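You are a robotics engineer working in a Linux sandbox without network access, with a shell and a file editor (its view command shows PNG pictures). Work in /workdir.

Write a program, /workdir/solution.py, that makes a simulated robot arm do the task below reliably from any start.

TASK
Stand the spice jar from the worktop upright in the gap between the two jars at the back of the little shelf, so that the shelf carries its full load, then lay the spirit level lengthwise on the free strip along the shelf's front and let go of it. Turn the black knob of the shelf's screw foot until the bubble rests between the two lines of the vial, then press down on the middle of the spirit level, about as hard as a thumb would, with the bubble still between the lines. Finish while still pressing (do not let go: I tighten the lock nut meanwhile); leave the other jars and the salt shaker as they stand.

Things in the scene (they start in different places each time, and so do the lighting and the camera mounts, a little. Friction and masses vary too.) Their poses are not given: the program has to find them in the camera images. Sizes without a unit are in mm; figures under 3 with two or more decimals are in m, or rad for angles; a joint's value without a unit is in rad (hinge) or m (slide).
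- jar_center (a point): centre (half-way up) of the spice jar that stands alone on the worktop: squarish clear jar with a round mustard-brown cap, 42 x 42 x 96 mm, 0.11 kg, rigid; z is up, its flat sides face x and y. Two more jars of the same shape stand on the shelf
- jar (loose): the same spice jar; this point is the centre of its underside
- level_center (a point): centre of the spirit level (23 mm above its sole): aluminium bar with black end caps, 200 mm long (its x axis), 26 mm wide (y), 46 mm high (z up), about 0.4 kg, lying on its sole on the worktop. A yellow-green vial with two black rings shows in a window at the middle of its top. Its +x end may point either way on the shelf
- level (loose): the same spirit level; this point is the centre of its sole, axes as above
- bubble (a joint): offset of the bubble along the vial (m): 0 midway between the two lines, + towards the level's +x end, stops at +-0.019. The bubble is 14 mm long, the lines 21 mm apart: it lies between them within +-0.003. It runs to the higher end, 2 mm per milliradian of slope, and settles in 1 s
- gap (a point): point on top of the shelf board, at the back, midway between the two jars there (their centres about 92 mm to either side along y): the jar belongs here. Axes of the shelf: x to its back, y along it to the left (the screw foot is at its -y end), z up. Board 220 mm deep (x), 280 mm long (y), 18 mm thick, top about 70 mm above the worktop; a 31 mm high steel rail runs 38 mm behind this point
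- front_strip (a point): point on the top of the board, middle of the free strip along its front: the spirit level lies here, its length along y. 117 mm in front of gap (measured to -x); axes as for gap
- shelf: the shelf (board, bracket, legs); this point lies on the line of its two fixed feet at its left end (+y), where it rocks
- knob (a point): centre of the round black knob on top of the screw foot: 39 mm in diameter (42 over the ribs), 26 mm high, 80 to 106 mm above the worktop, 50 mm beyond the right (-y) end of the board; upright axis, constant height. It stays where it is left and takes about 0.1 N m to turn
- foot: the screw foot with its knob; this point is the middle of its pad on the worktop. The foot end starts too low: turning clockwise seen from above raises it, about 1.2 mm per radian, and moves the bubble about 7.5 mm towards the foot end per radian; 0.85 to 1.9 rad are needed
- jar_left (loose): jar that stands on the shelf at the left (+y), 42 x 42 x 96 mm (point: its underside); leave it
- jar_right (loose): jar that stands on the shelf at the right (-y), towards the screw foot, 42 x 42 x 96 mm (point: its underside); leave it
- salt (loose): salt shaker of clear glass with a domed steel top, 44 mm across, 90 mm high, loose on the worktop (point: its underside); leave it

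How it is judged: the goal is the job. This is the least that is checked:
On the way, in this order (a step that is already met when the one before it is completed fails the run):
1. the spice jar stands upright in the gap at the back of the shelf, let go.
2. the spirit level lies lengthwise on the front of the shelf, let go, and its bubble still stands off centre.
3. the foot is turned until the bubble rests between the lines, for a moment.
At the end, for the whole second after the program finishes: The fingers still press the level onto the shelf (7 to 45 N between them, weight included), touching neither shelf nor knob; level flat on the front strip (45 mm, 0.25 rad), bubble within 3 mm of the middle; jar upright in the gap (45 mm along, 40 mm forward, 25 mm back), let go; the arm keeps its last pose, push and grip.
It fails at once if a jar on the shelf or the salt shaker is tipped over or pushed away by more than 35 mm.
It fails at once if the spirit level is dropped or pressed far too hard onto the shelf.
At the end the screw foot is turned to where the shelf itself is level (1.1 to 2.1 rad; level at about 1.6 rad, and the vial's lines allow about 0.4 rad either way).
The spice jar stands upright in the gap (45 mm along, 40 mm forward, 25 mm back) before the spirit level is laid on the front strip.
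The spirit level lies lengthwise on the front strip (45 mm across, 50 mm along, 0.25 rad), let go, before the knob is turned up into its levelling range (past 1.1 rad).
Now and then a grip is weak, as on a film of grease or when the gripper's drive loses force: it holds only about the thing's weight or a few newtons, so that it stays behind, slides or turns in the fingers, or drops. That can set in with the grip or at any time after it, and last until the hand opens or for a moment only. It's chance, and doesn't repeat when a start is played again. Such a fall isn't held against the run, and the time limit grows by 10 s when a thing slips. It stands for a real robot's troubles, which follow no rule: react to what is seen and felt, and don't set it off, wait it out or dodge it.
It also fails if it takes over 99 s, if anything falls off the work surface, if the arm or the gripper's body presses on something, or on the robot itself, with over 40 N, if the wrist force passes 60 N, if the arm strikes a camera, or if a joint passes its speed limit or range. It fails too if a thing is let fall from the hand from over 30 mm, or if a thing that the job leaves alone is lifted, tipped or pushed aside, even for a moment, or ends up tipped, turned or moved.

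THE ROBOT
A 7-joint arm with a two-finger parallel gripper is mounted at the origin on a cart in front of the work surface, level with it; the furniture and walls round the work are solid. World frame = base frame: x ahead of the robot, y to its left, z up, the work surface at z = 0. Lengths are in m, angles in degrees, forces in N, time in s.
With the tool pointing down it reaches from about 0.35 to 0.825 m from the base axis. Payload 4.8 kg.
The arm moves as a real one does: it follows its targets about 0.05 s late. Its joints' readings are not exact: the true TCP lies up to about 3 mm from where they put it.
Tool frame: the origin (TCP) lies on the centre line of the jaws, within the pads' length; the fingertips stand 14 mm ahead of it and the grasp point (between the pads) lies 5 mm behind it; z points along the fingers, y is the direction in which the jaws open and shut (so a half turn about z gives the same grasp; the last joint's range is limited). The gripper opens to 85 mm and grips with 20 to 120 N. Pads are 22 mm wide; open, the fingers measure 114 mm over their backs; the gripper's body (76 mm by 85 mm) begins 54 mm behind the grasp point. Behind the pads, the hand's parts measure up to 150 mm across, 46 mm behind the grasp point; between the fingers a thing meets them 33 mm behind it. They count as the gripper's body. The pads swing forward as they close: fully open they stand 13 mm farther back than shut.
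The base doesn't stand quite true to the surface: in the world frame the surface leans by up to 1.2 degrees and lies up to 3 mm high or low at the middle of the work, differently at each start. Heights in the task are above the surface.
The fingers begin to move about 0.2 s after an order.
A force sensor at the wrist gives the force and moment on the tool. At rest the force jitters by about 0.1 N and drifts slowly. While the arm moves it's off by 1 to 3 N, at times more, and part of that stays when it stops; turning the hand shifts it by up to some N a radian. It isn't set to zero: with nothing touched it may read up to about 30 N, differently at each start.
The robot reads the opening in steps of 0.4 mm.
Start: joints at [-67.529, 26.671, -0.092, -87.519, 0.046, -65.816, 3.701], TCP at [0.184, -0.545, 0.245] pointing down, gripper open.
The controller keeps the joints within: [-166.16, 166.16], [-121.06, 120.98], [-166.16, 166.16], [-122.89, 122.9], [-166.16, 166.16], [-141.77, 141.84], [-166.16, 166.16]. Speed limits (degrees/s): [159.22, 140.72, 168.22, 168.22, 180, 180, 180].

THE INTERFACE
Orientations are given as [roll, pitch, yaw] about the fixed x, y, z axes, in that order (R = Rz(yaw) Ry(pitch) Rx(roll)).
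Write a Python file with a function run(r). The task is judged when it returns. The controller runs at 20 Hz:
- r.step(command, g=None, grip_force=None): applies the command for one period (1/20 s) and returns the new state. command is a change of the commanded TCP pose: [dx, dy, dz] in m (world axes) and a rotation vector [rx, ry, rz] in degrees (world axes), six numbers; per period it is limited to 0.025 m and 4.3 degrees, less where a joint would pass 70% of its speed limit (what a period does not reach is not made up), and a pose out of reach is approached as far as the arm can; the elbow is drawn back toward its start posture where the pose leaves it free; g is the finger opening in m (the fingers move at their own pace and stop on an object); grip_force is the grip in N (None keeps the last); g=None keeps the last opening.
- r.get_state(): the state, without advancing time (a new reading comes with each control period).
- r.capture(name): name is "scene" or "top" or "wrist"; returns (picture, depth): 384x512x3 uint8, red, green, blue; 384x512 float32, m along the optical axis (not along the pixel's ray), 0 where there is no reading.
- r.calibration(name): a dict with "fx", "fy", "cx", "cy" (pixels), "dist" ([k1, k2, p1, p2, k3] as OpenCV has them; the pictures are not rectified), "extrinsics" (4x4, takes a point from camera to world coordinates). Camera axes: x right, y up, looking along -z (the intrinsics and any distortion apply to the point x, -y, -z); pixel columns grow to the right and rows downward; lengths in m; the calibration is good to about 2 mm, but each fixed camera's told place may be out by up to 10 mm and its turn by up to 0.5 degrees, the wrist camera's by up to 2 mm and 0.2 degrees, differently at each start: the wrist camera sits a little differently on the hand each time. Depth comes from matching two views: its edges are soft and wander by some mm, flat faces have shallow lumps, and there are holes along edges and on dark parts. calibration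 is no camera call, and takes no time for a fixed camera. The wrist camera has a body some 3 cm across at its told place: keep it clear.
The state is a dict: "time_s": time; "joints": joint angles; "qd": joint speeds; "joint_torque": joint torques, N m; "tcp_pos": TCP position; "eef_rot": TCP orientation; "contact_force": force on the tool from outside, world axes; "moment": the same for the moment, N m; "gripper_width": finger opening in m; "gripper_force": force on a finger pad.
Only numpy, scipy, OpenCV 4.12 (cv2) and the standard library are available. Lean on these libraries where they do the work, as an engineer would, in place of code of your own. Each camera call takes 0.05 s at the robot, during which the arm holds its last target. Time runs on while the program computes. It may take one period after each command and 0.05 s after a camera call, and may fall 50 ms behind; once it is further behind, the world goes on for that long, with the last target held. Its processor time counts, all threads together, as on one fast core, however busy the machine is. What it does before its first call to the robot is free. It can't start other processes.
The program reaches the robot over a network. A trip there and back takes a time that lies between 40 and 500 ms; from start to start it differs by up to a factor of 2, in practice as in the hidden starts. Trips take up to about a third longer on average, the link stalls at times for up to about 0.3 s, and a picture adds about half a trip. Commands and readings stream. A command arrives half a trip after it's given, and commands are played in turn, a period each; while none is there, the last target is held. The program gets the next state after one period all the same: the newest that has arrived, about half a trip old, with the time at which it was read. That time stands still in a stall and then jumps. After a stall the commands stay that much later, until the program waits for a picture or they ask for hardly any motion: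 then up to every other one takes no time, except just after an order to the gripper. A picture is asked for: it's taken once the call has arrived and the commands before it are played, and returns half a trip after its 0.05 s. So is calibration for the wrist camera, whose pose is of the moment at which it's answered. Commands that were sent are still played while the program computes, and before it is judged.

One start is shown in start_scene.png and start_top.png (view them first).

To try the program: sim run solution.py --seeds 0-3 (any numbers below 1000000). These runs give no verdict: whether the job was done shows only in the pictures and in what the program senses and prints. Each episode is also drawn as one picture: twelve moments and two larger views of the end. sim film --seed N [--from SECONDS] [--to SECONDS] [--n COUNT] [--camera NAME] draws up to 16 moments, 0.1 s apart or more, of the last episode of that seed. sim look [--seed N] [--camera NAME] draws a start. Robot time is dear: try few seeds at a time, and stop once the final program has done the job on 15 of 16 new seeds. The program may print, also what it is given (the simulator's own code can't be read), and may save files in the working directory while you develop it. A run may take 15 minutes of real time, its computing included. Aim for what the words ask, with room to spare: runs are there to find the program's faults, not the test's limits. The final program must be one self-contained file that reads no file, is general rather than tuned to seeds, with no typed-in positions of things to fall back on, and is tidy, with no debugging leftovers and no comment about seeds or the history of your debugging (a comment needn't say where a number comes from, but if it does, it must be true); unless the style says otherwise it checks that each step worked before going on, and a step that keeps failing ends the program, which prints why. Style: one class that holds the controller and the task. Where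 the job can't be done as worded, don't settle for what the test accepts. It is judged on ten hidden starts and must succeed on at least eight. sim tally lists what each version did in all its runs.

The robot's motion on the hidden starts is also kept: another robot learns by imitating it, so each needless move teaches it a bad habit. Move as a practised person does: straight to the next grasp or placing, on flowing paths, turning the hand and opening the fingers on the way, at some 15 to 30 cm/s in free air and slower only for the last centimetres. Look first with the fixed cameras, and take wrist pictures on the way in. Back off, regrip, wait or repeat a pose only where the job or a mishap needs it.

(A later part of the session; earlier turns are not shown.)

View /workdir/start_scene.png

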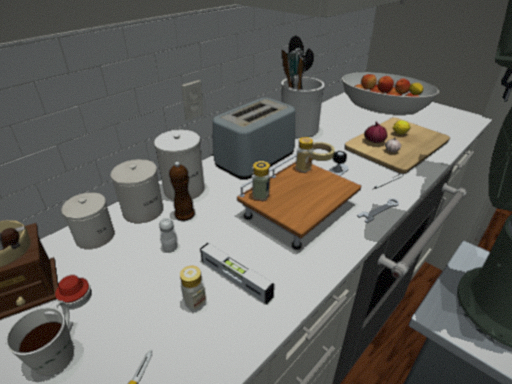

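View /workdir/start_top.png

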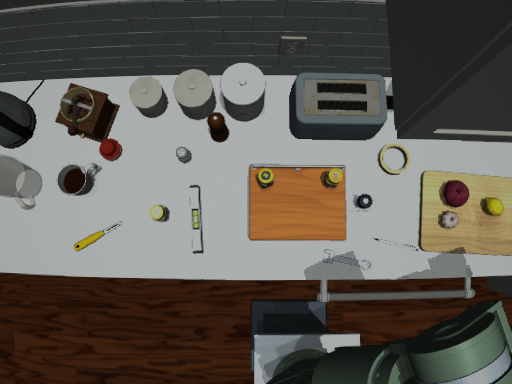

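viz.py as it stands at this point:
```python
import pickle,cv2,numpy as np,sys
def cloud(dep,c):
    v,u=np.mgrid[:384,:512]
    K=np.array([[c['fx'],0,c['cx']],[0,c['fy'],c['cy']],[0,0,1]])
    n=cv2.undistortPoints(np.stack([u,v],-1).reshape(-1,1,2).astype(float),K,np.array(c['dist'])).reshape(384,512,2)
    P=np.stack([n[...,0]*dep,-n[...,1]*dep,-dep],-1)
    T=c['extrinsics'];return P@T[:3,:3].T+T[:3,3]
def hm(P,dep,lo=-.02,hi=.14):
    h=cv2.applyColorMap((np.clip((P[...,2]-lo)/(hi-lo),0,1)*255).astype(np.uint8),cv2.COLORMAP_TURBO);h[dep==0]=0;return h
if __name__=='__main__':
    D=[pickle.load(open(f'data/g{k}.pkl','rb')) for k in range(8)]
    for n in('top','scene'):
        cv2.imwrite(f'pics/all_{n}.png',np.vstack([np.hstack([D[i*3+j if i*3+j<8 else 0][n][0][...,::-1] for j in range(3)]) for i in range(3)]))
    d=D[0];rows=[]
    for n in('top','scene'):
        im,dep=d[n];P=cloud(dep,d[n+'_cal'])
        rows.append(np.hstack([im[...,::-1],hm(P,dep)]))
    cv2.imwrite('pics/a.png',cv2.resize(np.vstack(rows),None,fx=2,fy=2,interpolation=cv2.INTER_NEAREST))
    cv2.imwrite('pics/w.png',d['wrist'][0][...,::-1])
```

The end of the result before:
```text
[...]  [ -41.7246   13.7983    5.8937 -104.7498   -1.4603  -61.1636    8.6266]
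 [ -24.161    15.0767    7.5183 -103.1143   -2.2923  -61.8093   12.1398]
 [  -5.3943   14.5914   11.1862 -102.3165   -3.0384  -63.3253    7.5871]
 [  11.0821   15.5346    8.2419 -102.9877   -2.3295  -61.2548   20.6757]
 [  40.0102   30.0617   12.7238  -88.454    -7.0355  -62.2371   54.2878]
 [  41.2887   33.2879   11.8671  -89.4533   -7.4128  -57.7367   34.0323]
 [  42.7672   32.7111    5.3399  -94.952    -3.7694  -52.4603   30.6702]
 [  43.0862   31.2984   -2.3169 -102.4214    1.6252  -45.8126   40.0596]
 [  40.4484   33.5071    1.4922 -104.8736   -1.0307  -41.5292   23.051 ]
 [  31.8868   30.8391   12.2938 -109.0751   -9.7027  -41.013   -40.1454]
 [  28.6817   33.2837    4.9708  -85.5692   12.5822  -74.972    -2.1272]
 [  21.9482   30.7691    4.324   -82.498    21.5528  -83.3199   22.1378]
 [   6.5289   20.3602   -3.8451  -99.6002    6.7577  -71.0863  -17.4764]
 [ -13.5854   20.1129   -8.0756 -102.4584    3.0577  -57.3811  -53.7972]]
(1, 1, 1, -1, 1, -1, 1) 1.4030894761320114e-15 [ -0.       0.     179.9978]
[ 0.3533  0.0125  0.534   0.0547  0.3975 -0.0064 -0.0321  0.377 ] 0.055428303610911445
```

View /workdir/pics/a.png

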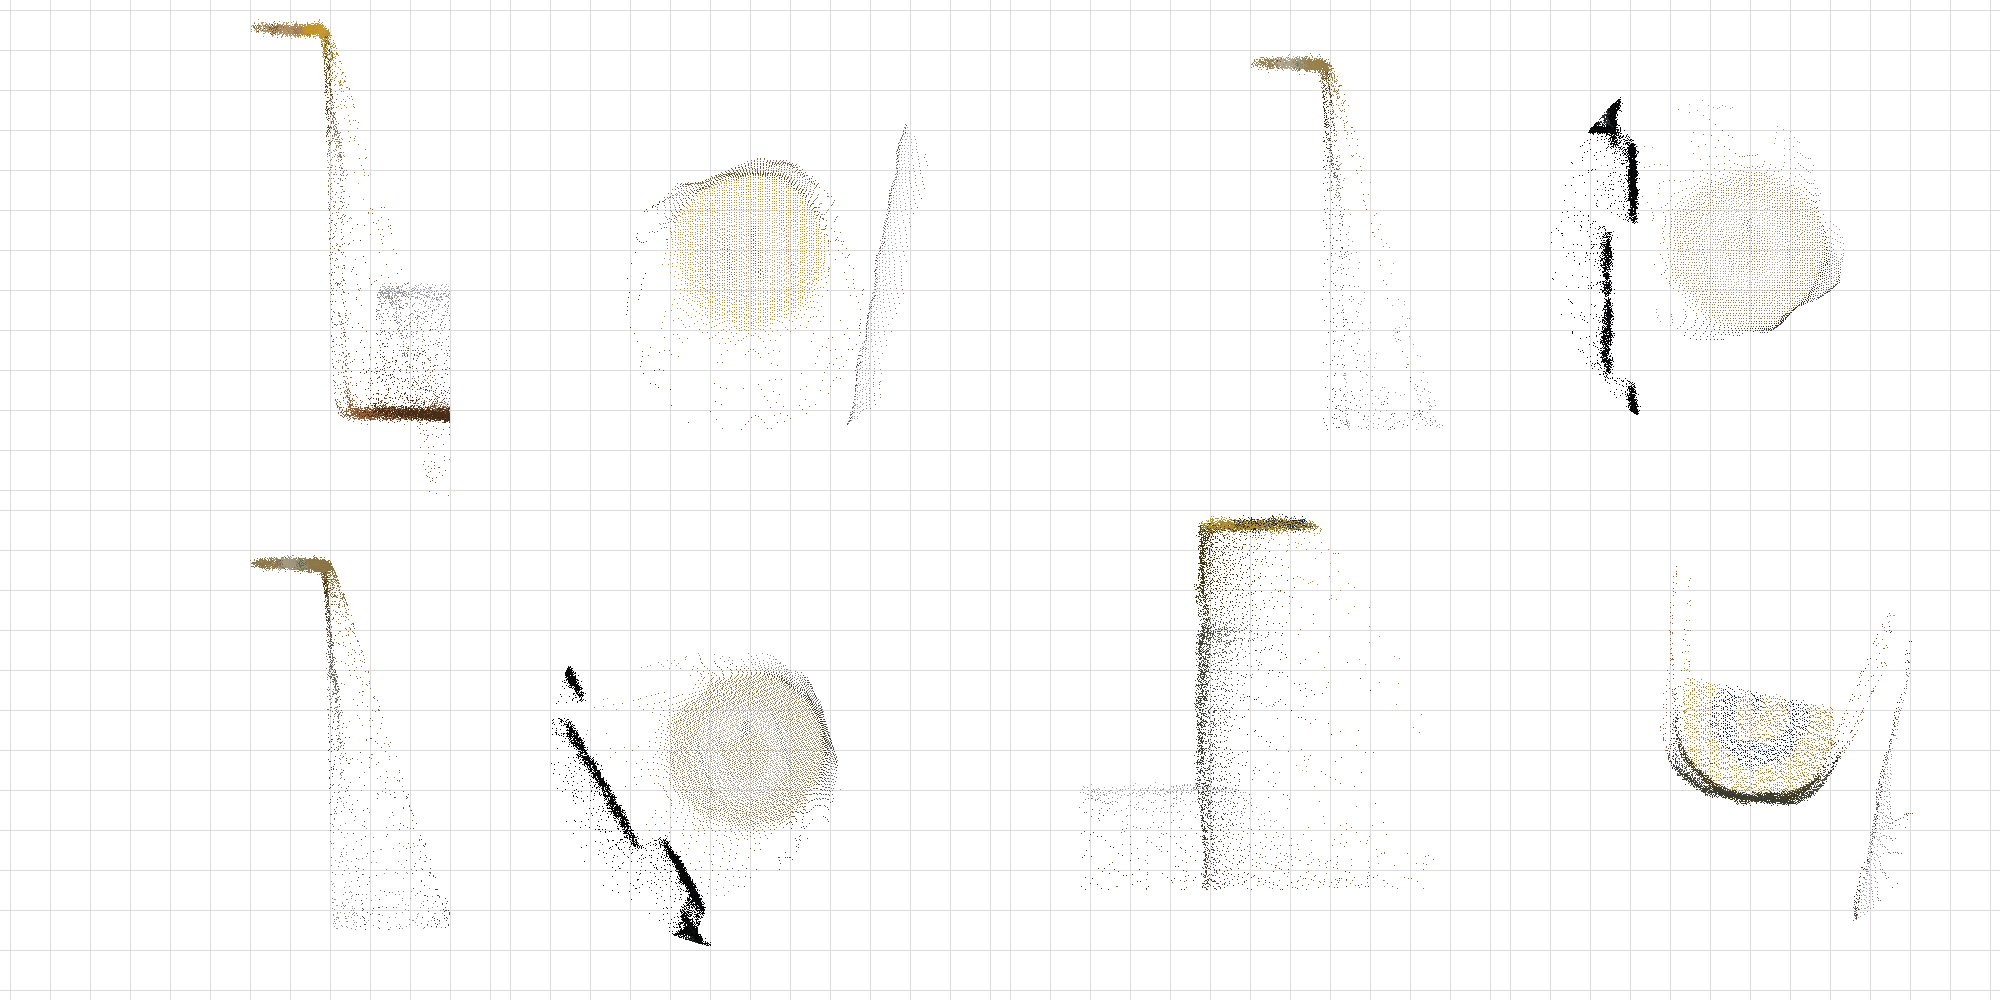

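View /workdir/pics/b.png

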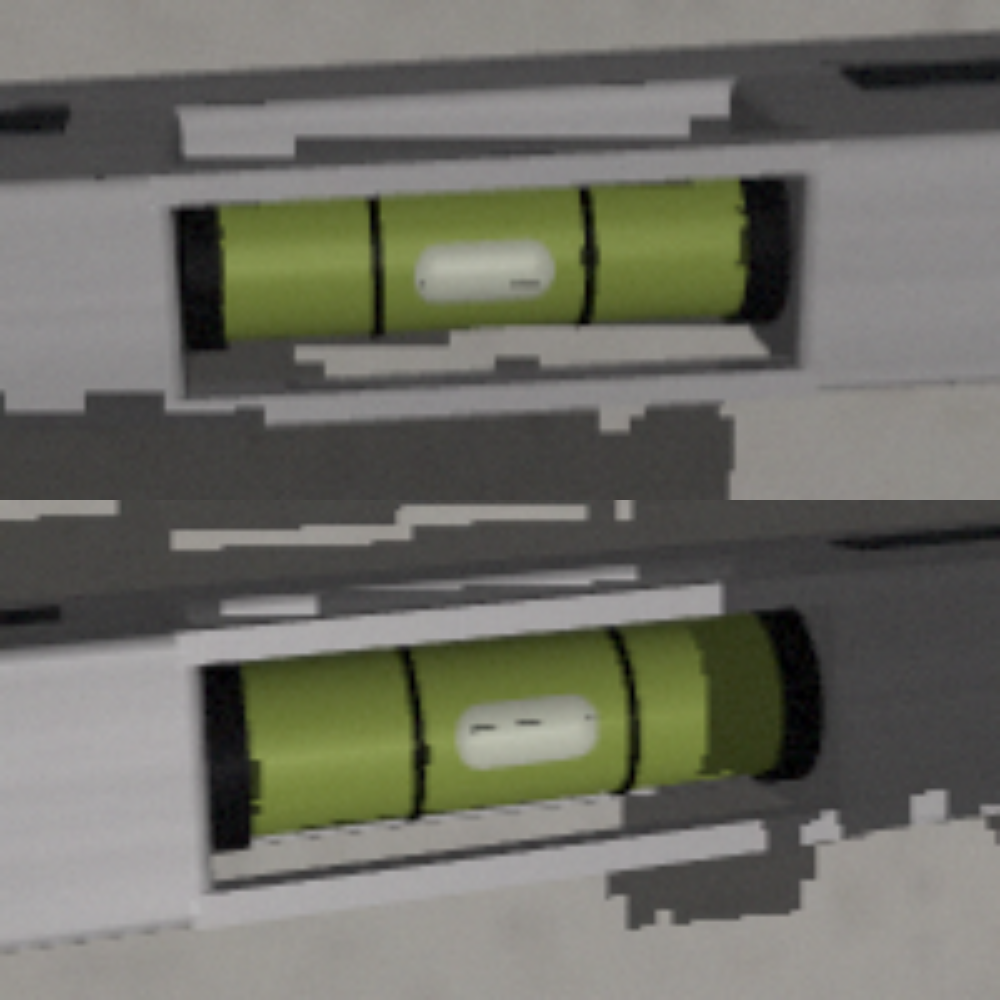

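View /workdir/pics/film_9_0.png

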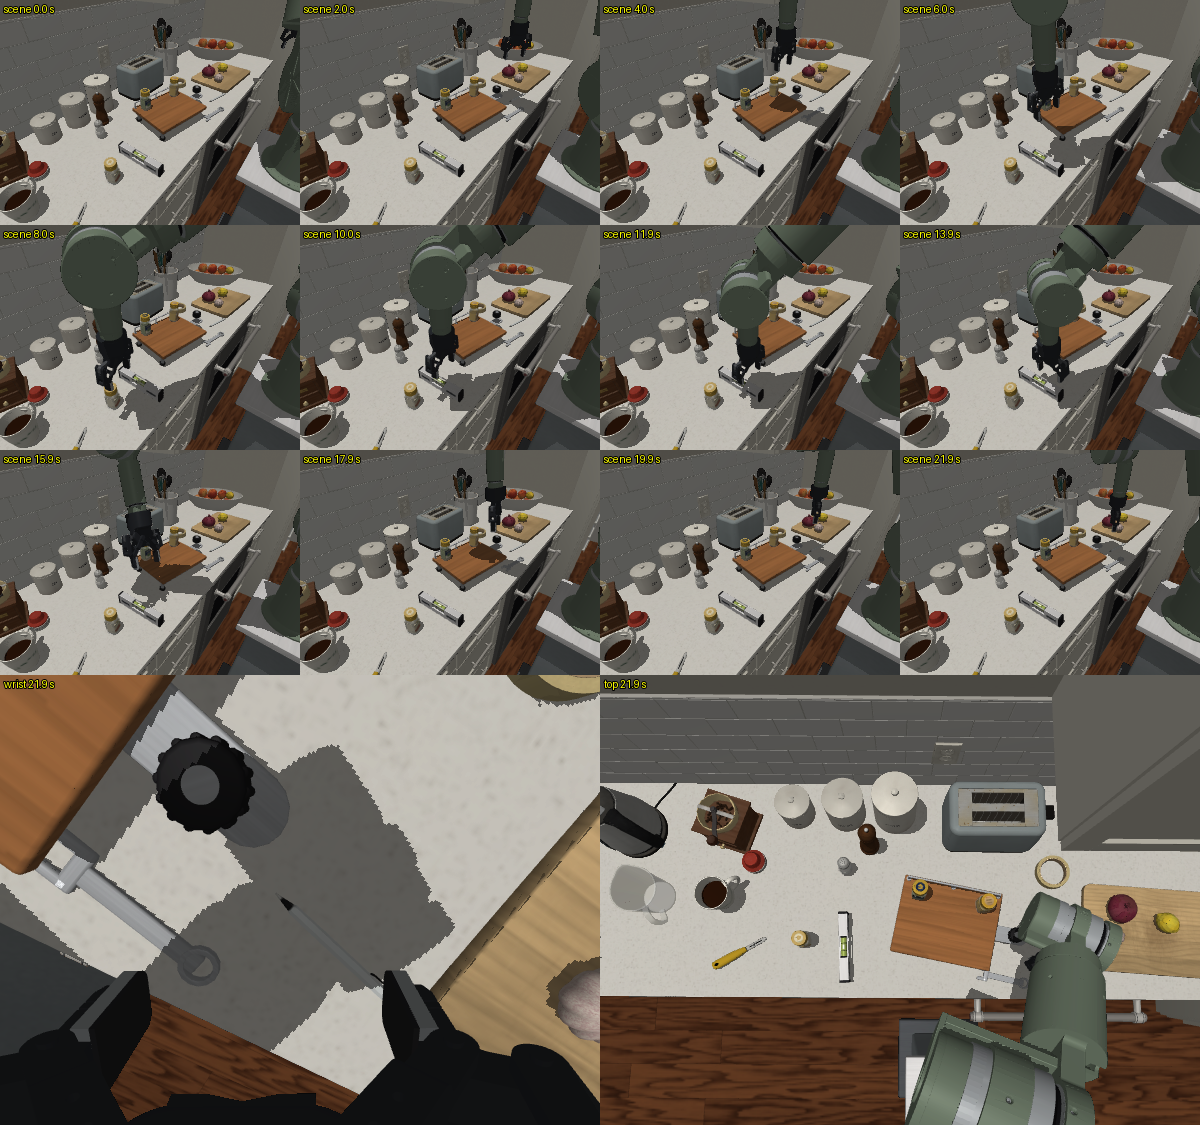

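```bash
cd /workdir; cat > t4.py <<'E'
from viz import *
from scipy.spatial.transform import Rotation as Ro
log,shots=pickle.load(open('data/ex.pkl','rb'))
np.set_printoptions(precision=4,suppress=True,linewidth=200)
Q=np.radians([s['joints'] for _,s in log]);X=np.array([s['tcp_pos'] for _,s in log])
sg=(1, 1, 1, -1, 1, -1, 1)
R=Ro.identity(len(Q));Rs=[]
for j in range(7):
    R=R*Ro.from_euler('zy'[j%2],sg[j]*Q[:,j]);Rs.append(R.as_matrix())
A=np.concatenate([np.tile([[0],[0],[1.]],(len(Q),1,1))]+[Rs[j][:,:,:2] if j%2==0 else Rs[j][:,:,[0,2]] for j in range(7)],2).reshape(-1,15)
x=np.linalg.lstsq(A,X.ravel(),rcond=None)[0];print(x,abs(A@x-X.ravel()).max())
for i in list(range(70,165,3))+list(range(185,215,2)):
    p,s=log[i];print(round(s['time_s'],3),p,(s['tcp_pos']-log[i-3][0])*1e3,s['contact_force'].round(1),s['eef_rot'].round(2))
for k in range(8):
    d=pickle.load(open(f'data/g{k}.pkl','rb'));im,dep=d['top'];P=cloud(dep,d['top_cal'])
    q=(dep>0)&(P[...,2]>.3)&(P[...,0]>.4)&(P[...,0]<.85)&(P[...,1]<0)
    kn=(dep>0)&(P[...,2]>.08)&(P[...,2]<.14)&(im.max(2)<40)&(abs(P[...,0]-.5)<.12)&(abs(P[...,1]+.2)<.08)
    print(np.percentile(P[q],[.1,99.9],axis=0).ravel(),np.median(P[kn],0))
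E
python3 t4.py
```

```text
[ 0.3471  0.      0.1096  0.      0.4634 -0.     -0.0833 -0.      0.4012  0.     -0.0638  0.      0.3516 -0.     -0.    ] 2.609024107869118e-15
3.733 [ 0.4961 -0.0158  0.2592] [-1.7447  4.7327  1.9228] [  3.2  10.  -17.9] [-179.91   -0.11   -4.34]
3.883 [ 0.4987 -0.0053  0.2597] [0.4065 3.1192 2.0619] [  4.2  10.  -18.6] [-179.94   -0.21   -1.96]
4.033 [ 0.4998 -0.0008  0.26  ] [ 0.4986  3.6939 -0.0627] [  2.8  10.7 -17.9] [-179.9     0.     -0.33]
4.183 [ 0.5  -0.    0.26] [ 0.2979  0.8218 -0.0598] [  3.5   9.4 -18.5] [179.96   0.     0.14]
4.567 [0.4999 0.0009 0.2599] [ 0.2557 -1.4254  0.9702] [  3.7  10.1 -18.8] [179.83  -0.11   0.11]
4.708 [0.499  0.0063 0.2591] [ 0.0225 -0.6025  1.0664] [  3.1   9.3 -18.1] [179.94  -0.12   0.03]
4.858 [0.4969 0.0192 0.2574] [-0.4378  0.6622  0.85  ] [  3.8   8.7 -18.7] [179.94   0.02   0.  ]
5.008 [0.4935 0.041  0.2544] [2.1393 3.6384 2.4293] [  4.9   8.6 -17.9] [-180.     -0.22   -0.03]
5.158 [0.4886 0.0718 0.2502] [1.9997 5.9662 1.708 ] [  1.4   9.3 -21.1] [-179.97   -0.23   -0.03]
5.308 [0.4824 0.1104 0.2449] [1.2849 4.1549 1.9847] [  4.1   7.5 -19.9] [-179.94   -0.23   -0.36]
5.458 [0.4753 0.1551 0.2388] [0.6909 6.1517 3.1973] [  2.    9.2 -17.5] [-179.72   -0.32   -0.54]
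5.608 [0.4676 0.2035 0.2322] [-1.6749  7.9969  2.385 ] [  3.7  10.6 -17.6] [-179.6    -0.11   -0.55]
5.758 [0.4598 0.2529 0.2255] [-6.8034  5.8432 -1.1716] [  3.4   7.6 -17.8] [-179.92    0.43   -0.47]
5.908 [0.4522 0.3003 0.219 ] [-6.6856  5.6115 -1.2968] [  4.4   8.6 -17.5] [-179.98    0.45   -0.4 ]
6.058 [0.4454 0.3433 0.2132] [-5.7346  5.7684 -1.5703] [  4.3  10.3 -18.4] [-179.93    0.34   -0.33]
6.208 [0.4396 0.3794 0.2083] [-4.4414  6.0897 -2.1156] [  1.7   9.2 -17.5] [-179.78    0.2    -0.28]
6.358 [0.4352 0.4072 0.2045] [-4.3854  4.863  -2.6247] [  2.9   9.7 -18.4] [-179.84    0.27   -0.23]
6.508 [0.4322 0.426  0.2019] [-3.3172  3.3023 -2.3328] [  0.8   9.4 -19.1] [-179.97    0.21   -0.12]
6.658 [0.4306 0.4362 0.2005] [-1.6554  2.9678 -0.9871] [  5.1  10.1 -18.5] [-179.93    0.07   -0.  ]
6.808 [0.43   0.4397 0.2   ] [-1.9742  3.3132 -0.0585] [  3.2   9.8 -18.6] [-179.85    0.05    0.22]
7.175 [0.43 0.44 0.2 ] [ 1.769  -1.2042  1.8153] [  2.9  10.3 -18.2] [179.91  -0.35  -0.04]
7.325 [0.43   0.44   0.1988] [ 0.337  -0.6991  1.3591] [  3.5  10.1 -18.4] [-180.     -0.16    0.09]
7.475 [0.43   0.44   0.1948] [ 0.0697 -1.3601  0.8795] [  3.   10.2 -18.4] [179.87  -0.07   0.92]
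7.625 [0.43   0.44   0.1874] [1.0893 0.3759 1.3013] [  2.9   9.9 -19.2] [-179.98   -0.13    3.32]
7.775 [0.43   0.44   0.1774] [2.5232 3.052  3.2967] [  3.   10.2 -18. ] [-179.67   -0.3     6.93]
7.925 [0.43   0.44   0.1663] [-0.0242  4.2115  2.6542] [  2.5  11.5 -16.7] [-179.58   -0.16   12.02]
8.075 [0.43   0.44   0.1557] [-0.4632  4.3932  2.1477] [  2.9  10.6 -18.6] [-179.64   -0.16   17.66]
8.233 [0.43   0.44   0.1473] [-0.4287  4.0438  1.3346] [  2.8   9.3 -17.5] [-179.67   -0.14   23.02]
8.383 [0.43   0.44   0.1421] [-0.5339  3.8085  1.5139] [  2.5   8.3 -17.6] [-179.7    -0.12   26.85]
8.525 [0.43   0.44   0.1402] [-0.4653  3.9277  1.8034] [  2.9   9.8 -18.8] [-179.7    -0.14   29.09]
8.9 [0.43 0.44 0.14] [ 2.3952 -1.5778  1.1745] [  2.9   8.8 -18.6] [179.9   -0.18  29.87]
9.058 [0.4298 0.4377 0.1398] [ 1.4581 -0.8605  1.3791] [  2.4   8.7 -18.3] [179.87  -0.21  30.08]
10.15 [0.4202 0.3223 0.1302] [ 0.0514 -0.1987  1.5037] [  3.2  11.  -19.4] [-179.97   -0.14    2.71]
10.25 [0.42   0.3203 0.13  ] [-0.1837 -0.3685  0.9933] [  1.9  10.1 -18.3] [180.    -0.1    1.15]
10.35 [0.42 0.32 0.13] [-0.271  -0.4885  0.5616] [  3.2   9.1 -18.8] [179.98  -0.06   0.3 ]
10.708 [0.42   0.32   0.1296] [-0.0524 -0.5886  0.475 ] [  3.2  10.1 -18.5] [179.99  -0.06  -0.02]
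10.808 [0.42   0.32   0.1271] [ 0.006  -0.6512  0.5608] [  2.7   9.6 -18.3] [179.99  -0.07  -0.03]
10.908 [0.42   0.32   0.1218] [1.133  0.246  1.8959] [  3.8   9.5 -18.4] [-179.84   -0.27   -0.08]
11.008 [0.42   0.32   0.1141] [2.4003 1.6673 3.9557] [  3.4   9.8 -17.8] [-179.59   -0.51   -0.14]
11.108 [0.42  0.32  0.105] [2.1027 1.4911 3.3179] [  3.4   8.8 -18.5] [-179.61   -0.5    -0.08]
11.208 [0.42   0.32   0.0959] [0.8743 0.4476 0.4433] [  2.5  11.4 -19.2] [-179.81   -0.27   -0.06]
11.308 [0.42   0.32   0.0882] [-0.3938 -0.6926 -2.6175] [  3.    8.7 -17.9] [179.94  -0.01  -0.03]
11.408 [0.42   0.32   0.0829] [-1.1989 -1.4235 -4.206 ] [  3.8   8.6 -20. ] [179.79   0.15  -0.02]
11.508 [0.42   0.32   0.0804] [-1.356  -1.5086 -3.8704] [  3.4   9.8 -19.7] [179.76   0.19  -0.01]
11.608 [0.42 0.32 0.08] [-0.9213 -1.116  -2.164 ] [  2.9   9.8 -18.5] [179.85   0.11  -0.01]
11.942 [0.42 0.32 0.08] [-0.4526 -1.1807 -0.7893] [  3.6  10.  -18.4] [179.88   0.02  -0.02]
12.033 [0.42 0.32 0.08] [-0.4922 -1.1127 -0.7163] [  3.3   9.6 -18.7] [179.88   0.02   0.08]
[ 0.6287 -0.3535  0.4296  0.849  -0.136   0.9171] [ 0.4889 -0.1323  0.1046]
[ 0.6276 -0.393   0.4124  0.8486 -0.1367  0.967 ] [ 0.4854 -0.1365  0.0985]
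[ 0.6278 -0.3703  0.3521  0.8487 -0.1205  0.9332] [nan nan nan]
[ 0.6094 -0.3774  0.3741  0.849  -0.1362  0.9578] [ 0.4944 -0.1412  0.0921]
[ 0.6231 -0.3741  0.4111  0.8488 -0.1277  0.939 ] [ 0.501  -0.1334  0.0879]
[ 0.6341 -0.4073  0.3752  0.8486 -0.1307  0.9713] [nan nan nan]
[ 0.6238 -0.3984  0.399   0.8483 -0.1416  0.9527] [nan nan nan]
[ 0.6165 -0.3886  0.3932  0.8487 -0.1376  0.9325] [nan nan nan]
numpy/_core/fromnumeric.py:3860: RuntimeWarning: Mean of empty slice.
  return _methods._mean(a, axis=axis, dtype=dtype,
numpy/_core/_methods.py:136: RuntimeWarning: invalid value encountered in divide
  ret = um.true_divide(
```

```bash
cd /workdir; cat > solution.py <<'E'
"""Shelve the spice jar, lay the spirit level on the shelf, level the shelf, press the level."""
from types import SimpleNamespace

import cv2
import numpy as np
from scipy import ndimage
from scipy.spatial.transform import Rotation

DT = 0.05
UP = np.array([0.0, 0.0, 1.0])

JAR_HEIGHT, JAR_WIDTH = 0.096, 0.042
LEVEL_LENGTH, LEVEL_WIDTH, LEVEL_HEIGHT = 0.200, 0.026, 0.046
BOARD_DEPTH, BOARD_LENGTH, BOARD_TOP = 0.220, 0.280, 0.070
GAP_TO_STRIP = 0.117
KNOB_TOP, KNOB_WIDTH, KNOB_BEYOND_BOARD = 0.106, 0.042, 0.050
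VIAL_RADIUS, VIAL_SUNK = 0.007, 0.004
LINE_SPACING, BUBBLE_LENGTH, BUBBLE_PER_RAD = 0.021, 0.014, 0.0075

OPEN, FINGERTIP = 0.085, 0.014
JAR_GRASP_DEPTH, LEVEL_GRASP_DEPTH, KNOB_GRASP_DEPTH = 0.028, 0.021, 0.009

FAST, NEAR, CREEP, TURN_RATE = 0.28, 0.10, 0.015, 65.0
TOUCH_FORCE, BUMP_FORCE, PRESS_FORCE = 4.0, 22.0, 13.0
TRIES = 4


class Failure(Exception):
    """A step did not work."""


class ShelfLeveller:
    def __init__(self, robot):
        self.r = robot
        self.state = robot.get_state()
        self.fresh = True
        self.lenses = {}
        self.frame = (Rotation.identity(), np.zeros(3))
        self.target = self.measured_pose()
        self.trim = np.zeros(3)
        self.held_width = None
        self.zero_force()

    # ---------------------------------------------------------------- arm

    @staticmethod
    def pose(point, yaw, pitch=0.0, roll=0.0):
        return np.r_[point, yaw, pitch, roll]

    @staticmethod
    def attitude(pose):
        return Rotation.from_euler("ZYX", pose[3:] + [0, 0, 180], degrees=True)

    @staticmethod
    def heading(yaw):
        return np.array([np.cos(np.radians(yaw)), np.sin(np.radians(yaw)), 0.0])

    @staticmethod
    def nearest(angle, wanted, period):
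        return wanted + (angle - wanted + period / 2) % period - period / 2

    def tool(self):
        turn, origin = self.frame
        attitude = turn.inv() * Rotation.from_euler("xyz", self.state["eef_rot"], degrees=True)
        return attitude, turn.inv().apply(self.state["tcp_pos"] - origin)

    def measured_pose(self):
        attitude, point = self.tool()
        upright = attitude * Rotation.from_euler("x", 180, degrees=True)
        return np.r_[point, upright.as_euler("ZYX", degrees=True)]

    def set_frame(self, frame):
        turn = frame[0].inv() * self.frame[0]
        point = turn.apply(self.target[:3]) + frame[0].inv().apply(self.frame[1] - frame[1])
        upright = turn * Rotation.from_euler("ZYX", self.target[3:], degrees=True)
        self.target = np.r_[point, upright.as_euler("ZYX", degrees=True)]
        self.frame = frame

    def zero_force(self):
        self.force_zero = np.array(self.state["contact_force"])

    def force(self):
        return self.frame[0].inv().apply(self.state["contact_force"] - self.force_zero)

    def step(self, pose=None, opening=None, grip=None):
        pose = self.target if pose is None else pose
        turn = (self.attitude(pose) * self.attitude(self.target).inv()).as_rotvec(degrees=True)
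        command = self.frame[0].apply([pose[:3] - self.target[:3], turn]).ravel()
        before = self.state["time_s"]
        self.state = self.r.step(command, opening, grip)
        self.fresh = self.state["time_s"] > before
        self.target = np.array(pose)

    def wait(self, seconds):
        for _ in range(round(seconds / DT)):
            self.step()

    def plan(self, legs, blend):
        poses, times = [self.target], [0.0]
        for pose, speed in legs:
            change = pose - poses[-1]
            times.append(times[-1] + max(np.linalg.norm(change[:3]) / speed,
                                         np.linalg.norm(change[3:]) / TURN_RATE, DT))
            poses.append(pose)
        window = np.hanning(round(blend / DT) + 2)[1:-1]
        ticks = np.arange(2 - len(window), np.ceil(times[-1] / DT) + len(window)) * DT
        return np.column_stack([np.convolve(np.interp(ticks, times, axis), window / window.sum(), "valid")
                                for axis in np.transpose(poses)])

    def move(self, *legs, opening=None, blend=0.55, until=None):
        path = self.plan(legs, blend)
        for i, pose in enumerate(path):
            self.step(pose, opening if i == len(path) // 3 else None)
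            if self.held_width and self.state["gripper_width"] < self.held_width / 2:
                raise Failure("it slipped out of the fingers")
            if until and until():
                return True
            if np.linalg.norm(self.force()) > BUMP_FORCE:
                raise Failure("the hand bumped into something")
        return False

    def home_in(self, point, periods):
        for _ in range(periods):
            miss = point - self.tool()[1]
            self.step(self.target + np.r_[np.clip(0.2 * miss, -0.001, 0.001) * self.fresh, 0, 0, 0])

    def grasp(self, point, width, grip):
        self.step(opening=0.0, grip=grip)
        self.home_in(point, 6)
        widths = []
        for _ in range(50):
            self.step()
            if self.fresh:
                widths.append(self.state["gripper_width"])
            if len(widths) >= 3 and np.ptp(widths[-3:]) < 0.0005 and self.state["gripper_force"] > 1:
                break
            if self.state["gripper_width"] < width / 2:
                break
        found = self.state["gripper_width"]
        if abs(found - width) > 0.008:
            raise Failure(f"the fingers closed to {found * 1000:.0f} mm, not {width * 1000:.0f} mm")
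        self.held_width = found

    def release(self, opening):
        self.held_width = None
        clear = min(opening - 0.002, self.state["gripper_width"] + 0.006)
        self.step(opening=opening)
        for _ in range(40):
            if self.state["gripper_width"] >= clear:
                return
            self.step()
        raise Failure("the fingers do not open")

    def touch_down(self, pose, *legs):
        touched = lambda: self.force()[2] > TOUCH_FORCE
        above = pose + np.r_[0.005 * UP, 0, 0, 0]
        if not self.move(*legs, (above, 0.06), (above - np.r_[0.002 * UP, 0, 0, 0], CREEP), blend=0.4, until=touched):
            while not touched():
                if self.target[2] < pose[2] - 0.010:
                    raise Failure("no contact where the surface should be")
                self.step(self.target - np.r_[CREEP * DT * self.fresh * UP, 0, 0, 0])

    # ------------------------------------------------------------- vision

    def lens(self, name):
        if name not in self.lenses:
            cal = self.r.calibration(name)
            matrix = np.array([[cal["fx"], 0, cal["cx"]], [0, cal["fy"], cal["cy"]], [0, 0, 1]])
            dist = np.array(cal["dist"], float)
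            pixels = np.mgrid[:384, :512][::-1].reshape(2, -1).T.astype(np.float32)
            ideal = cv2.undistortPoints(pixels[:, None].copy(), matrix, dist).reshape(384, 512, 2)
            rays = np.dstack([ideal[..., 0], -ideal[..., 1], -np.ones((384, 512), np.float32)])
            mount = np.array(cal["extrinsics"])
            turn, place = Rotation.from_matrix(mount[:3, :3]), mount[:3, 3]
            if name == "wrist":
                hand = Rotation.from_euler("xyz", self.state["eef_rot"], degrees=True).inv()
                turn, place = hand * turn, hand.apply(place - self.state["tcp_pos"])
            self.lenses[name] = SimpleNamespace(matrix=matrix, dist=dist, rays=rays, turn=turn, place=place)
        return self.lenses[name]

    @staticmethod
    def make_view(lens, rgb, depth, turn, eye):
        rays = cv2.transform(lens.rays, turn.as_matrix())
        points = rays * depth[..., None] + eye.astype(np.float32)
        points[depth <= 0] = np.nan
        hue, sat, val = cv2.split(cv2.cvtColor(cv2.blur(rgb, (2, 2)) * 0 + rgb, cv2.COLOR_RGB2HSV))
        return SimpleNamespace(lens=lens, rgb=rgb, depth=depth, turn=turn, eye=eye, rays=rays, points=points,
                               height=points[..., 2], hue=hue, sat=sat, val=val)

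    def in_frame(self, view, frame):
        turn, origin = frame
        return self.make_view(view.lens, view.rgb, view.depth, turn.inv() * view.turn,
                              turn.inv().apply(view.eye - origin))

    @staticmethod
    def worktop_frame(view):
        points = view.points[::3, ::3].reshape(-1, 3).astype(float)
        reach = np.hypot(points[:, 0], points[:, 1])
        points = points[(np.abs(points[:, 2]) < 0.04) & (reach > 0.35) & (reach < 0.85)]
        if len(points) < 500:
            raise Failure("the worktop is not in view")
        middle = points.mean(axis=0) * [1, 1, 0]
        design = np.c_[points[:, :2] - middle[:2], np.ones(len(points))]
        keep = np.ones(len(points), bool)
        for limit in (0.015, 0.008, 0.005, 0.004, 0.004):
            plane = np.linalg.lstsq(design[keep], points[keep, 2], rcond=None)[0]
            keep = np.abs(design @ plane - points[:, 2]) < limit
        turn = Rotation.from_rotvec([plane[1], -plane[0], 0])
        return turn, middle + plane[2] * UP - turn.apply(middle)

    def look_fixed(self, name):
        lens = self.lens(name)
        view = self.make_view(lens, *self.r.capture(name), lens.turn, lens.place)
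        return self.in_frame(view, self.worktop_frame(view))

    def look_wrist(self):
        lens = self.lens("wrist")
        self.wait(0.1)
        rgb, depth = self.r.capture("wrist")
        self.state = self.r.get_state()
        attitude, point = self.tool()
        return self.make_view(lens, rgb, depth, attitude * lens.turn, point + attitude.apply(lens.place))

    @staticmethod
    def blobs(mask, least=12):
        mask = cv2.morphologyEx(mask.astype(np.uint8), cv2.MORPH_CLOSE, np.ones((3, 3), np.uint8))
        count, labels, stats, _ = cv2.connectedComponentsWithStats(mask, connectivity=4)
        order = 1 + np.argsort(-stats[1:, cv2.CC_STAT_AREA])
        return [labels == i for i in order if stats[i, cv2.CC_STAT_AREA] >= least]

    @staticmethod
    def cast(view, mask, height):
        rays = view.rays[mask]
        return view.eye + rays * ((height - view.eye[2]) / rays[:, 2:])

    @staticmethod
    def within(view, point, radius):
        return np.hypot(view.points[..., 0] - point[0], view.points[..., 1] - point[1]) < radius

    @staticmethod
    def rectangle(points):
        centre, size, angle = cv2.minAreaRect(points[:, :2].astype(np.float32) * 1000)
        return np.array(centre) / 1000, max(size) / 1000, min(size) / 1000, angle + 90 * (size[1] > size[0])

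    @staticmethod
    def mustard(view):
        return (view.hue >= 16) & (view.hue <= 30) & (view.sat > 75)

    @staticmethod
    def green(view):
        return (view.hue >= 30) & (view.hue <= 48) & (view.sat > 85) & (view.val > 20)

    def find_shelf(self, view):
        wood = (view.hue > 5) & (view.hue < 19) & (view.sat > 110) & ~(np.abs(view.height - BOARD_TOP) > 0.035)
        for blob in self.blobs(wood, 1000):
            centre, length, depth, yaw = self.rectangle(self.cast(view, blob, BOARD_TOP))
            if abs(length - BOARD_LENGTH) < 0.025 and abs(depth - BOARD_DEPTH) < 0.025:
                break
        else:
            raise Failure("the shelf is not in view")
        yaw = self.nearest(yaw - 90, 0, 180)
        centre = np.r_[centre, BOARD_TOP]
        caps = self.find_caps(view, BOARD_TOP, centre, BOARD_LENGTH / 2)
        if len(caps) != 2:
            raise Failure(f"{len(caps)} jars seen on the shelf instead of two")
        gap = np.r_[np.mean(caps, axis=0)[:2], BOARD_TOP]
        knob = centre - (BOARD_LENGTH / 2 + KNOB_BEYOND_BOARD) * self.heading(yaw + 90)
        return SimpleNamespace(yaw=yaw, centre=centre, gap=gap, knob=np.r_[knob[:2], KNOB_TOP],
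                               strip=gap - GAP_TO_STRIP * self.heading(yaw))

    def find_caps(self, view, floor, around, radius):
        """Top centres of the jars that stand on a floor of the given height."""
        top = floor + JAR_HEIGHT
        caps, mustard = [], self.mustard(view)
        for blob in self.blobs((view.height > top - 0.022) & self.within(view, around, radius + 0.04)):
            height = np.nanpercentile(view.height[blob], 70)
            if abs(height - top) > 0.012 or mustard[blob].mean() < 0.15:
                continue
            lid = ndimage.binary_fill_holes(blob & (view.height > height - 0.005))
            centre, length, _, _ = self.rectangle(self.cast(view, blob & lid, height))
            if length < 1.4 * JAR_WIDTH and np.linalg.norm(centre - around[:2]) < radius:
                caps.append(np.r_[self.cast(view, lid, height).mean(axis=0)[:2], np.nanmedian(view.height[lid])])
        return caps

    def find_lone_jar(self, view):
        for cap in self.find_caps(view, 0.0, np.zeros(3), 0.825):
            ring = self.within(view, cap, 0.06) & ~self.within(view, cap, 0.04)
            if np.median(view.height[ring]) < 0.009:
                return cap
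        raise Failure("no spice jar stands on the worktop")

    def jar_yaw(self, view, cap):
        side = self.within(view, cap, 0.029) & (view.height > cap[2] - 0.085) & (view.height < cap[2] - 0.03)
        offsets = view.points[side][:, :2] - cap[:2]
        offsets = offsets[offsets @ (view.eye - cap)[:2] > 0]
        if len(offsets) < 30:
            return None
        angle = np.arctan2(offsets[:, 1], offsets[:, 0])
        design = np.column_stack([np.ones_like(angle)] + [f(k * angle) for k in (1, 4) for f in (np.cos, np.sin)])
        fit = np.linalg.lstsq(design, np.hypot(*offsets.T), rcond=None)[0]
        return np.degrees(np.arctan2(fit[4], fit[3])) / 4 + 45

    def find_level(self, view, floor, around=None):
        """Centre of the level's top face and the direction of its length."""
        top = floor + LEVEL_HEIGHT
        green = self.green(view)
        band = np.abs(view.height - top + 0.004) < 0.016
        if around is not None:
            band &= self.within(view, around, 0.15)
        for blob in self.blobs(band, 150):
            vial = blob & green
            if vial.sum() < 12:
                continue
            height = np.nanpercentile(view.height[blob], 65)
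            face = blob & (view.height > height - 0.005)
            points = self.cast(view, face, height)
            _, length, width, _ = self.rectangle(points)
            if not (0.5 * LEVEL_LENGTH < length < 1.15 * LEVEL_LENGTH and width < 1.7 * LEVEL_WIDTH):
                continue
            along_x, along_y, *on_axis = cv2.fitLine(points[:, :2].astype(np.float32), cv2.DIST_L2, 0, 0.01, 0.01).ravel()
            along = np.array([along_x, along_y])
            spread = (self.cast(view, vial, height - VIAL_SUNK - 0.002)[:, :2] - on_axis) @ along
            centre = on_axis + along * np.mean(np.percentile(spread, [2, 98]))
            return np.r_[centre, height], np.degrees(np.arctan2(along_y, along_x))
        raise Failure("the spirit level is not where it should be")

    def find_knob(self, view, around):
        for blob in self.blobs((np.abs(view.height - KNOB_TOP) < 0.012) & self.within(view, around, 0.045), 200):
            height = np.nanpercentile(view.height[blob], 60)
            face = ndimage.binary_fill_holes(blob)
            points = self.cast(view, face, height)
            centre = points.mean(axis=0)
            near = np.zeros_like(face)
            near[face] = np.linalg.norm(points - centre, axis=1) < 0.014
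            dark = np.median(view.val[face & ~near])
            hubs = self.blobs(near & (view.val > 1.6 * dark + 12), 60)
            if hubs:
                return self.cast(view, hubs[0], height).mean(axis=0)
        raise Failure("the knob is not where it should be")

    def read_bubble(self, view, centre, yaw):
        """Offset of the bubble from midway between the lines, positive towards heading(yaw)."""
        cell = 0.00025
        along, across = np.arange(-120, 121) * cell, np.arange(-48, 49) * cell

        def unroll(middle):
            sag = VIAL_RADIUS - np.sqrt(np.clip(VIAL_RADIUS ** 2 - (across - middle) ** 2, 0, None))
            grid = (centre + along[None, :, None] * self.heading(yaw) + across[:, None, None] * self.heading(yaw + 90)
                    - (VIAL_SUNK + sag)[:, None, None] * UP)
            local = view.turn.inv().apply(grid.reshape(-1, 3) - view.eye) * [1, -1, -1]
            pixels = cv2.projectPoints(local, np.zeros(3), np.zeros(3), view.lens.matrix, view.lens.dist)[0]
            return cv2.remap(view.rgb.astype(np.float32), pixels.reshape(len(across), -1, 2).astype(np.float32),
                             None, cv2.INTER_LINEAR)

        picture = unroll(0.0)
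        liquid = picture[..., 2] < 0.6 * picture[..., 1] - 3
        if liquid.sum() < 2000:
            raise Failure("the vial is not in view")
        middle = np.average(across, weights=liquid.sum(axis=1))
        picture = unroll(middle)
        self.dbg = picture
        off_axis = np.abs(across - middle)
        light = np.log(picture[(off_axis > 0.0033) & (off_axis < 0.005), :, 1].mean(axis=0) + 5)
        lines = ndimage.grey_closing(light, 13) - light
        half = round(LINE_SPACING / 2 / cell)
        pair = ndimage.gaussian_filter1d(np.sqrt(np.roll(lines, half) * np.roll(lines, -half)), 2)
        pair[np.abs(along) > 0.006] = 0
        core = picture[off_axis < 0.0018].mean(axis=0)
        pale = (core[:, 2] / (core[:, 1] + 4) > 0.62) & (np.abs(along - along[pair.argmax()]) < 0.0262)
        pale = ndimage.binary_closing(pale, np.ones(9))
        labels, count = ndimage.label(pale)
        if pair.max() > 0.2:
            for i in range(1, count + 1):
                run = along[labels == i]
                if abs(np.ptp(run) - BUBBLE_LENGTH) < 0.003:
                    return run.mean() - along[pair.argmax()]
        raise Failure("the bubble cannot be read")

    # --------------------------------------------------------------- task

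    def survey(self):
        self.lens("wrist")
        view = self.look_fixed("top")
        self.shelf = self.find_shelf(view)
        self.jar = self.find_lone_jar(view)
        self.level, self.level_yaw = self.find_level(view, 0.0)

    def shelve_jar(self):
        shelf = self.shelf
        lookout = self.pose(self.jar + [-0.03, -0.085, 0.095], 0)
        over_shelf = self.pose(np.r_[shelf.strip[:2] - [0.04, 0.1], 0.235], -25)
        self.move((over_shelf, FAST), (lookout, FAST), blend=0.8)
        view = self.look_wrist()
        frame = self.worktop_frame(view)
        view = self.in_frame(view, frame)
        self.set_frame(frame)
        caps = self.find_caps(view, 0.0, self.jar, 0.05)
        if not caps:
            raise Failure("the jar is not where it should be")
        cap = caps[0]
        shift = (cap - self.jar) * [1, 1, 0]
        for point in (shelf.gap, shelf.strip, shelf.knob, shelf.centre, self.level):
            point += shift
        yaw = self.nearest(self.jar_yaw(view, cap), shelf.yaw, 90)
        print("jar", cap, yaw, "shift", shift, "gap", shelf.gap, shelf.yaw)
        grip = cap - JAR_GRASP_DEPTH * UP
        self.zero_force()
        self.move((self.pose(cap + 0.04 * UP, yaw), 0.2), (self.pose(grip, yaw), NEAR), opening=0.07)
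        self.grasp(grip, JAR_WIDTH, 30)

        hang = JAR_HEIGHT - JAR_GRASP_DEPTH
        carry = BOARD_TOP + 0.04 + hang
        back, left = self.heading(shelf.yaw), self.heading(shelf.yaw + 90)
        at = lambda point: np.r_[point[:2], carry]
        self.move((self.pose(grip + 0.03 * UP, yaw), 0.15),
                  (self.pose(at(grip + 0.25 * (shelf.strip - grip)), yaw), FAST),
                  (self.pose(at(shelf.strip + 0.06 * left), shelf.yaw), FAST),
                  (self.pose(at(shelf.gap - 0.05 * back), shelf.yaw), 0.2))
        view = self.look_wrist()
        board = self.within(view, shelf.gap, 0.07) & (np.abs(view.height - BOARD_TOP) < 0.01)
        floor = np.median(view.height[board])
        print("floor", floor)
        self.zero_force()
        self.touch_down(self.pose(np.r_[shelf.gap[:2], floor + hang], shelf.yaw),
                        (self.pose(at(shelf.gap) - 0.015 * UP, shelf.yaw), 0.15))
        self.release(0.06)
        print("released at", self.tool()[1][2] - floor - hang, self.force())

    def lay_level(self):
        shelf = self.shelf
        yaw = self.nearest(self.level_yaw, 0, 180)
        up = self.target + np.r_[0.075 * UP, 0, 0, 0]
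        lookout = self.pose(self.level + 0.12 * UP - 0.02 * self.heading(yaw), yaw)
        between = (up + lookout) / 2
        between[2] = up[2]
        self.move((up, 0.2), (between, FAST), (lookout, FAST))
        view = self.look_wrist()
        top = self.look_fixed("top")
        print("caps", self.find_caps(top, BOARD_TOP, shelf.gap, 0.15))
        centre, found = self.find_level(view, 0.0, self.level)
        yaw = self.nearest(found, yaw, 180)
        print("level", centre, yaw, "predicted", self.level, self.level_yaw)
        grip = centre - LEVEL_GRASP_DEPTH * UP
        self.zero_force()
        self.move((self.pose(centre + 0.04 * UP, yaw), 0.2), (self.pose(grip, yaw), NEAR))
        self.grasp(grip, LEVEL_WIDTH, 50)

        hang = LEVEL_HEIGHT - LEVEL_GRASP_DEPTH
        carry = BOARD_TOP + 0.035 + hang
        at = lambda point: np.r_[point[:2], carry]
        lengthwise = shelf.yaw + 90
        self.move((self.pose(grip + 0.03 * UP, yaw), 0.15),
                  (self.pose(at(grip), yaw + 20), 0.2),
                  (self.pose(at(shelf.strip + 0.09 * self.heading(lengthwise)), lengthwise - 15), FAST),
                  (self.pose(at(shelf.strip), lengthwise), 0.2))
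        view = self.look_wrist()
        board = self.within(view, shelf.strip, 0.07) & (np.abs(view.height - BOARD_TOP) < 0.01)
        floor = np.median(view.height[board])
        print("floor", floor)
        self.zero_force()
        self.touch_down(self.pose(np.r_[shelf.strip[:2], floor + hang], lengthwise))
        self.release(0.06)
        print("released at", self.tool()[1][2] - floor - hang, self.force())
        self.level = np.r_[shelf.strip[:2], floor + LEVEL_HEIGHT]

    def look_at_vial(self, *legs):
        yaw = self.shelf.yaw + 90
        self.move(*legs, (self.pose(self.level + 0.05 * UP - 0.035 * self.heading(yaw), yaw), 0.2))
        view = self.look_wrist()
        self.level, found = self.find_level(view, BOARD_TOP, self.level)
        self.level_yaw = self.nearest(found, yaw, 180)
        offset = self.read_bubble(view, self.level, self.level_yaw)
        print("bubble", self.state["time_s"], offset, self.level, self.level_yaw)
        return offset

    def turn_knob(self, angle):
        yaw = self.shelf.yaw + 90
        self.move((self.pose(self.shelf.knob + 0.06 * UP, yaw), FAST))
        knob = self.find_knob(self.look_wrist(), self.shelf.knob)
        print("knob", knob, "predicted", self.shelf.knob)
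        grip = knob - KNOB_GRASP_DEPTH * UP
        self.zero_force()
        self.move((self.pose(knob + 0.02 * UP, yaw), 0.15), (self.pose(grip, yaw), NEAR))
        self.grasp(grip, KNOB_WIDTH, 30)
        self.move((self.target - [0, 0, 0, angle, 0, 0], NEAR))
        self.release(0.06)

    def press(self):
        self.zero_force()
        self.step(opening=0.016)
        self.touch_down(self.pose(self.level + FINGERTIP * UP, self.level_yaw),
                        (self.pose(self.level + 0.035 * UP, self.level_yaw), NEAR))
        for _ in range(40):
            error = PRESS_FORCE - self.force()[2]
            self.step(self.target - np.r_[np.clip(2e-5 * error, -0.0005, 0.0005) * self.fresh * UP, 0, 0, 0])
        for _ in range(3):
            view = self.look_wrist()
            print("pressed", self.force(), self.tool()[1] - self.level, self.read_bubble(view, self.level, self.level_yaw))
            self.wait(0.5)

    def run(self):
        try:
            self.survey()
            self.shelve_jar()
            self.lay_level()
            offset = self.look_at_vial((self.target + np.r_[0.04 * UP, 0, 0, 0], 0.15))
            self.turn_knob(np.degrees(offset / BUBBLE_PER_RAD))
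            self.look_at_vial((self.target + np.r_[0.06 * UP, 0, 0, 0], 0.15))
            self.press()
        except Failure as reason:
            print(f"Stopped: {reason}")


def run(r):
    ShelfLeveller(r).run()
E
cat > off.py <<'E'
import pickle,numpy as np,cv2,sys,time
import solution as S
np.set_printoptions(precision=4,suppress=True,linewidth=200)
class Fake:
    def __init__(s,d):s.d=d
    def get_state(s):return s.d['s']
    def calibration(s,n):return s.d[n+'_cal']
    def capture(s,n):return s.d[n]
if __name__=='__main__':
  for k in range(8):
    c=S.ShelfLeveller(Fake(pickle.load(open(f'data/g{k}.pkl','rb'))));t=time.process_time();c.survey()
    sh=c.shelf;print(round(time.process_time()-t,2),round(sh.yaw,1),sh.gap,(sh.gap-sh.centre)@np.c_[c.heading(sh.yaw),c.heading(sh.yaw+90)],sh.knob,c.jar,c.level,round(c.level_yaw,1))
  c=S.ShelfLeveller(Fake(pickle.load(open(f'data/g0.pkl','rb'))));c.survey()
  log,shots=pickle.load(open('data/ex.pkl','rb'))
  def V(i):
    (im,dep),cal,*_=shots[i];T=cal['extrinsics'];v=c.make_view(c.lens('wrist'),im,dep,S.Rotation.from_matrix(T[:3,:3]),T[:3,3]);return c.in_frame(v,c.worktop_frame(v))
  for i in(2,3):v=V(i);cap=c.find_caps(v,0,c.jar,.05)[0];print(cap,c.jar_yaw(v,cap))
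  for i in(2,4,5,6):
    v=V(i);L=c.find_level(v,0,c.level);print(L,c.read_bubble(v,*L),np.nanpercentile(v.height[c.green(v)],[20,50,80,95]))
  for i in(0,1,7,8):print(c.find_knob(V(i),c.shelf.knob))
E
python3 off.py
```

```text
0.16 -11.9 [0.5886 0.0408 0.07  ] [0.0631 0.0049] [ 0.4865 -0.1368  0.106 ] [0.4885 0.4516 0.0911] [0.4627 0.3382 0.0407] 3.6
0.13 -10.4 [0.5753 0.0426 0.07  ] [0.0609 0.0013] [ 0.4808 -0.1346  0.106 ] [0.5253 0.4454 0.093 ] [0.4834 0.343  0.0418] -4.9
0.16 2.7 [0.5708 0.1128 0.07  ] [0.0594 0.0056] [ 0.5205 -0.0853  0.106 ] [0.5115 0.4492 0.0931] [0.4586 0.3408 0.0416] 10.9
0.13 -2.9 [0.5617 0.0373 0.07  ] [0.0629 0.0027] [ 0.4892 -0.152   0.106 ] [0.5095 0.4432 0.0963] [0.4988 0.318  0.0383] 10.4
0.13 -10.8 [0.5867 0.0593 0.07  ] [0.0585 0.0046] [ 0.4928 -0.1209  0.106 ] [0.5128 0.4607 0.0945] [0.4911 0.3392 0.0413] -1.7
0.14 -5.6 [0.5767 0.0432 0.07  ] [ 0.0596 -0.0001] [ 0.4987 -0.14    0.106 ] [0.5213 0.4445 0.0941] [0.4553 0.3196 0.0409] 5.0
0.15 -7.5 [0.5907 0.0737 0.07  ] [ 0.0621 -0.0009] [ 0.5044 -0.1057  0.106 ] [0.5272 0.4544 0.094 ] [0.4657 0.3409 0.041 ] 5.9
0.14 -7.9 [0.5872 0.0795 0.07  ] [ 0.0606 -0.0004] [ 0.5012 -0.1     0.106 ] [0.5022 0.4418 0.0929] [0.4601 0.3344 0.0404] -10.0
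[0.4773 0.4532 0.0963] 29.31464233783855
[0.4778 0.4525 0.0963] 13.129706539684513
(array([0.4562, 0.3386, 0.0456]), np.float32(3.038979)) 0.00025000000000000006 [0.039  0.0403 0.0413 0.0421]
(array([0.4541, 0.3381, 0.0458]), np.float32(3.2322073)) 7.60843629814389e-20 [0.0377 0.0399 0.0411 0.0419]
(array([0.4541, 0.3379, 0.0458]), np.float32(3.457631)) 0.00012500000000000006 [0.038  0.04   0.0411 0.0418]
(array([0.454 , 0.3379, 0.0457]), np.float32(3.0324683)) -0.00012499999999999992 [0.0388 0.0402 0.0411 0.0418]
[ 0.4853 -0.1379  0.1057]
[ 0.4878 -0.1382  0.1058]
[ 0.4855 -0.1407  0.108 ]
[ 0.488  -0.1338  0.1061]
```

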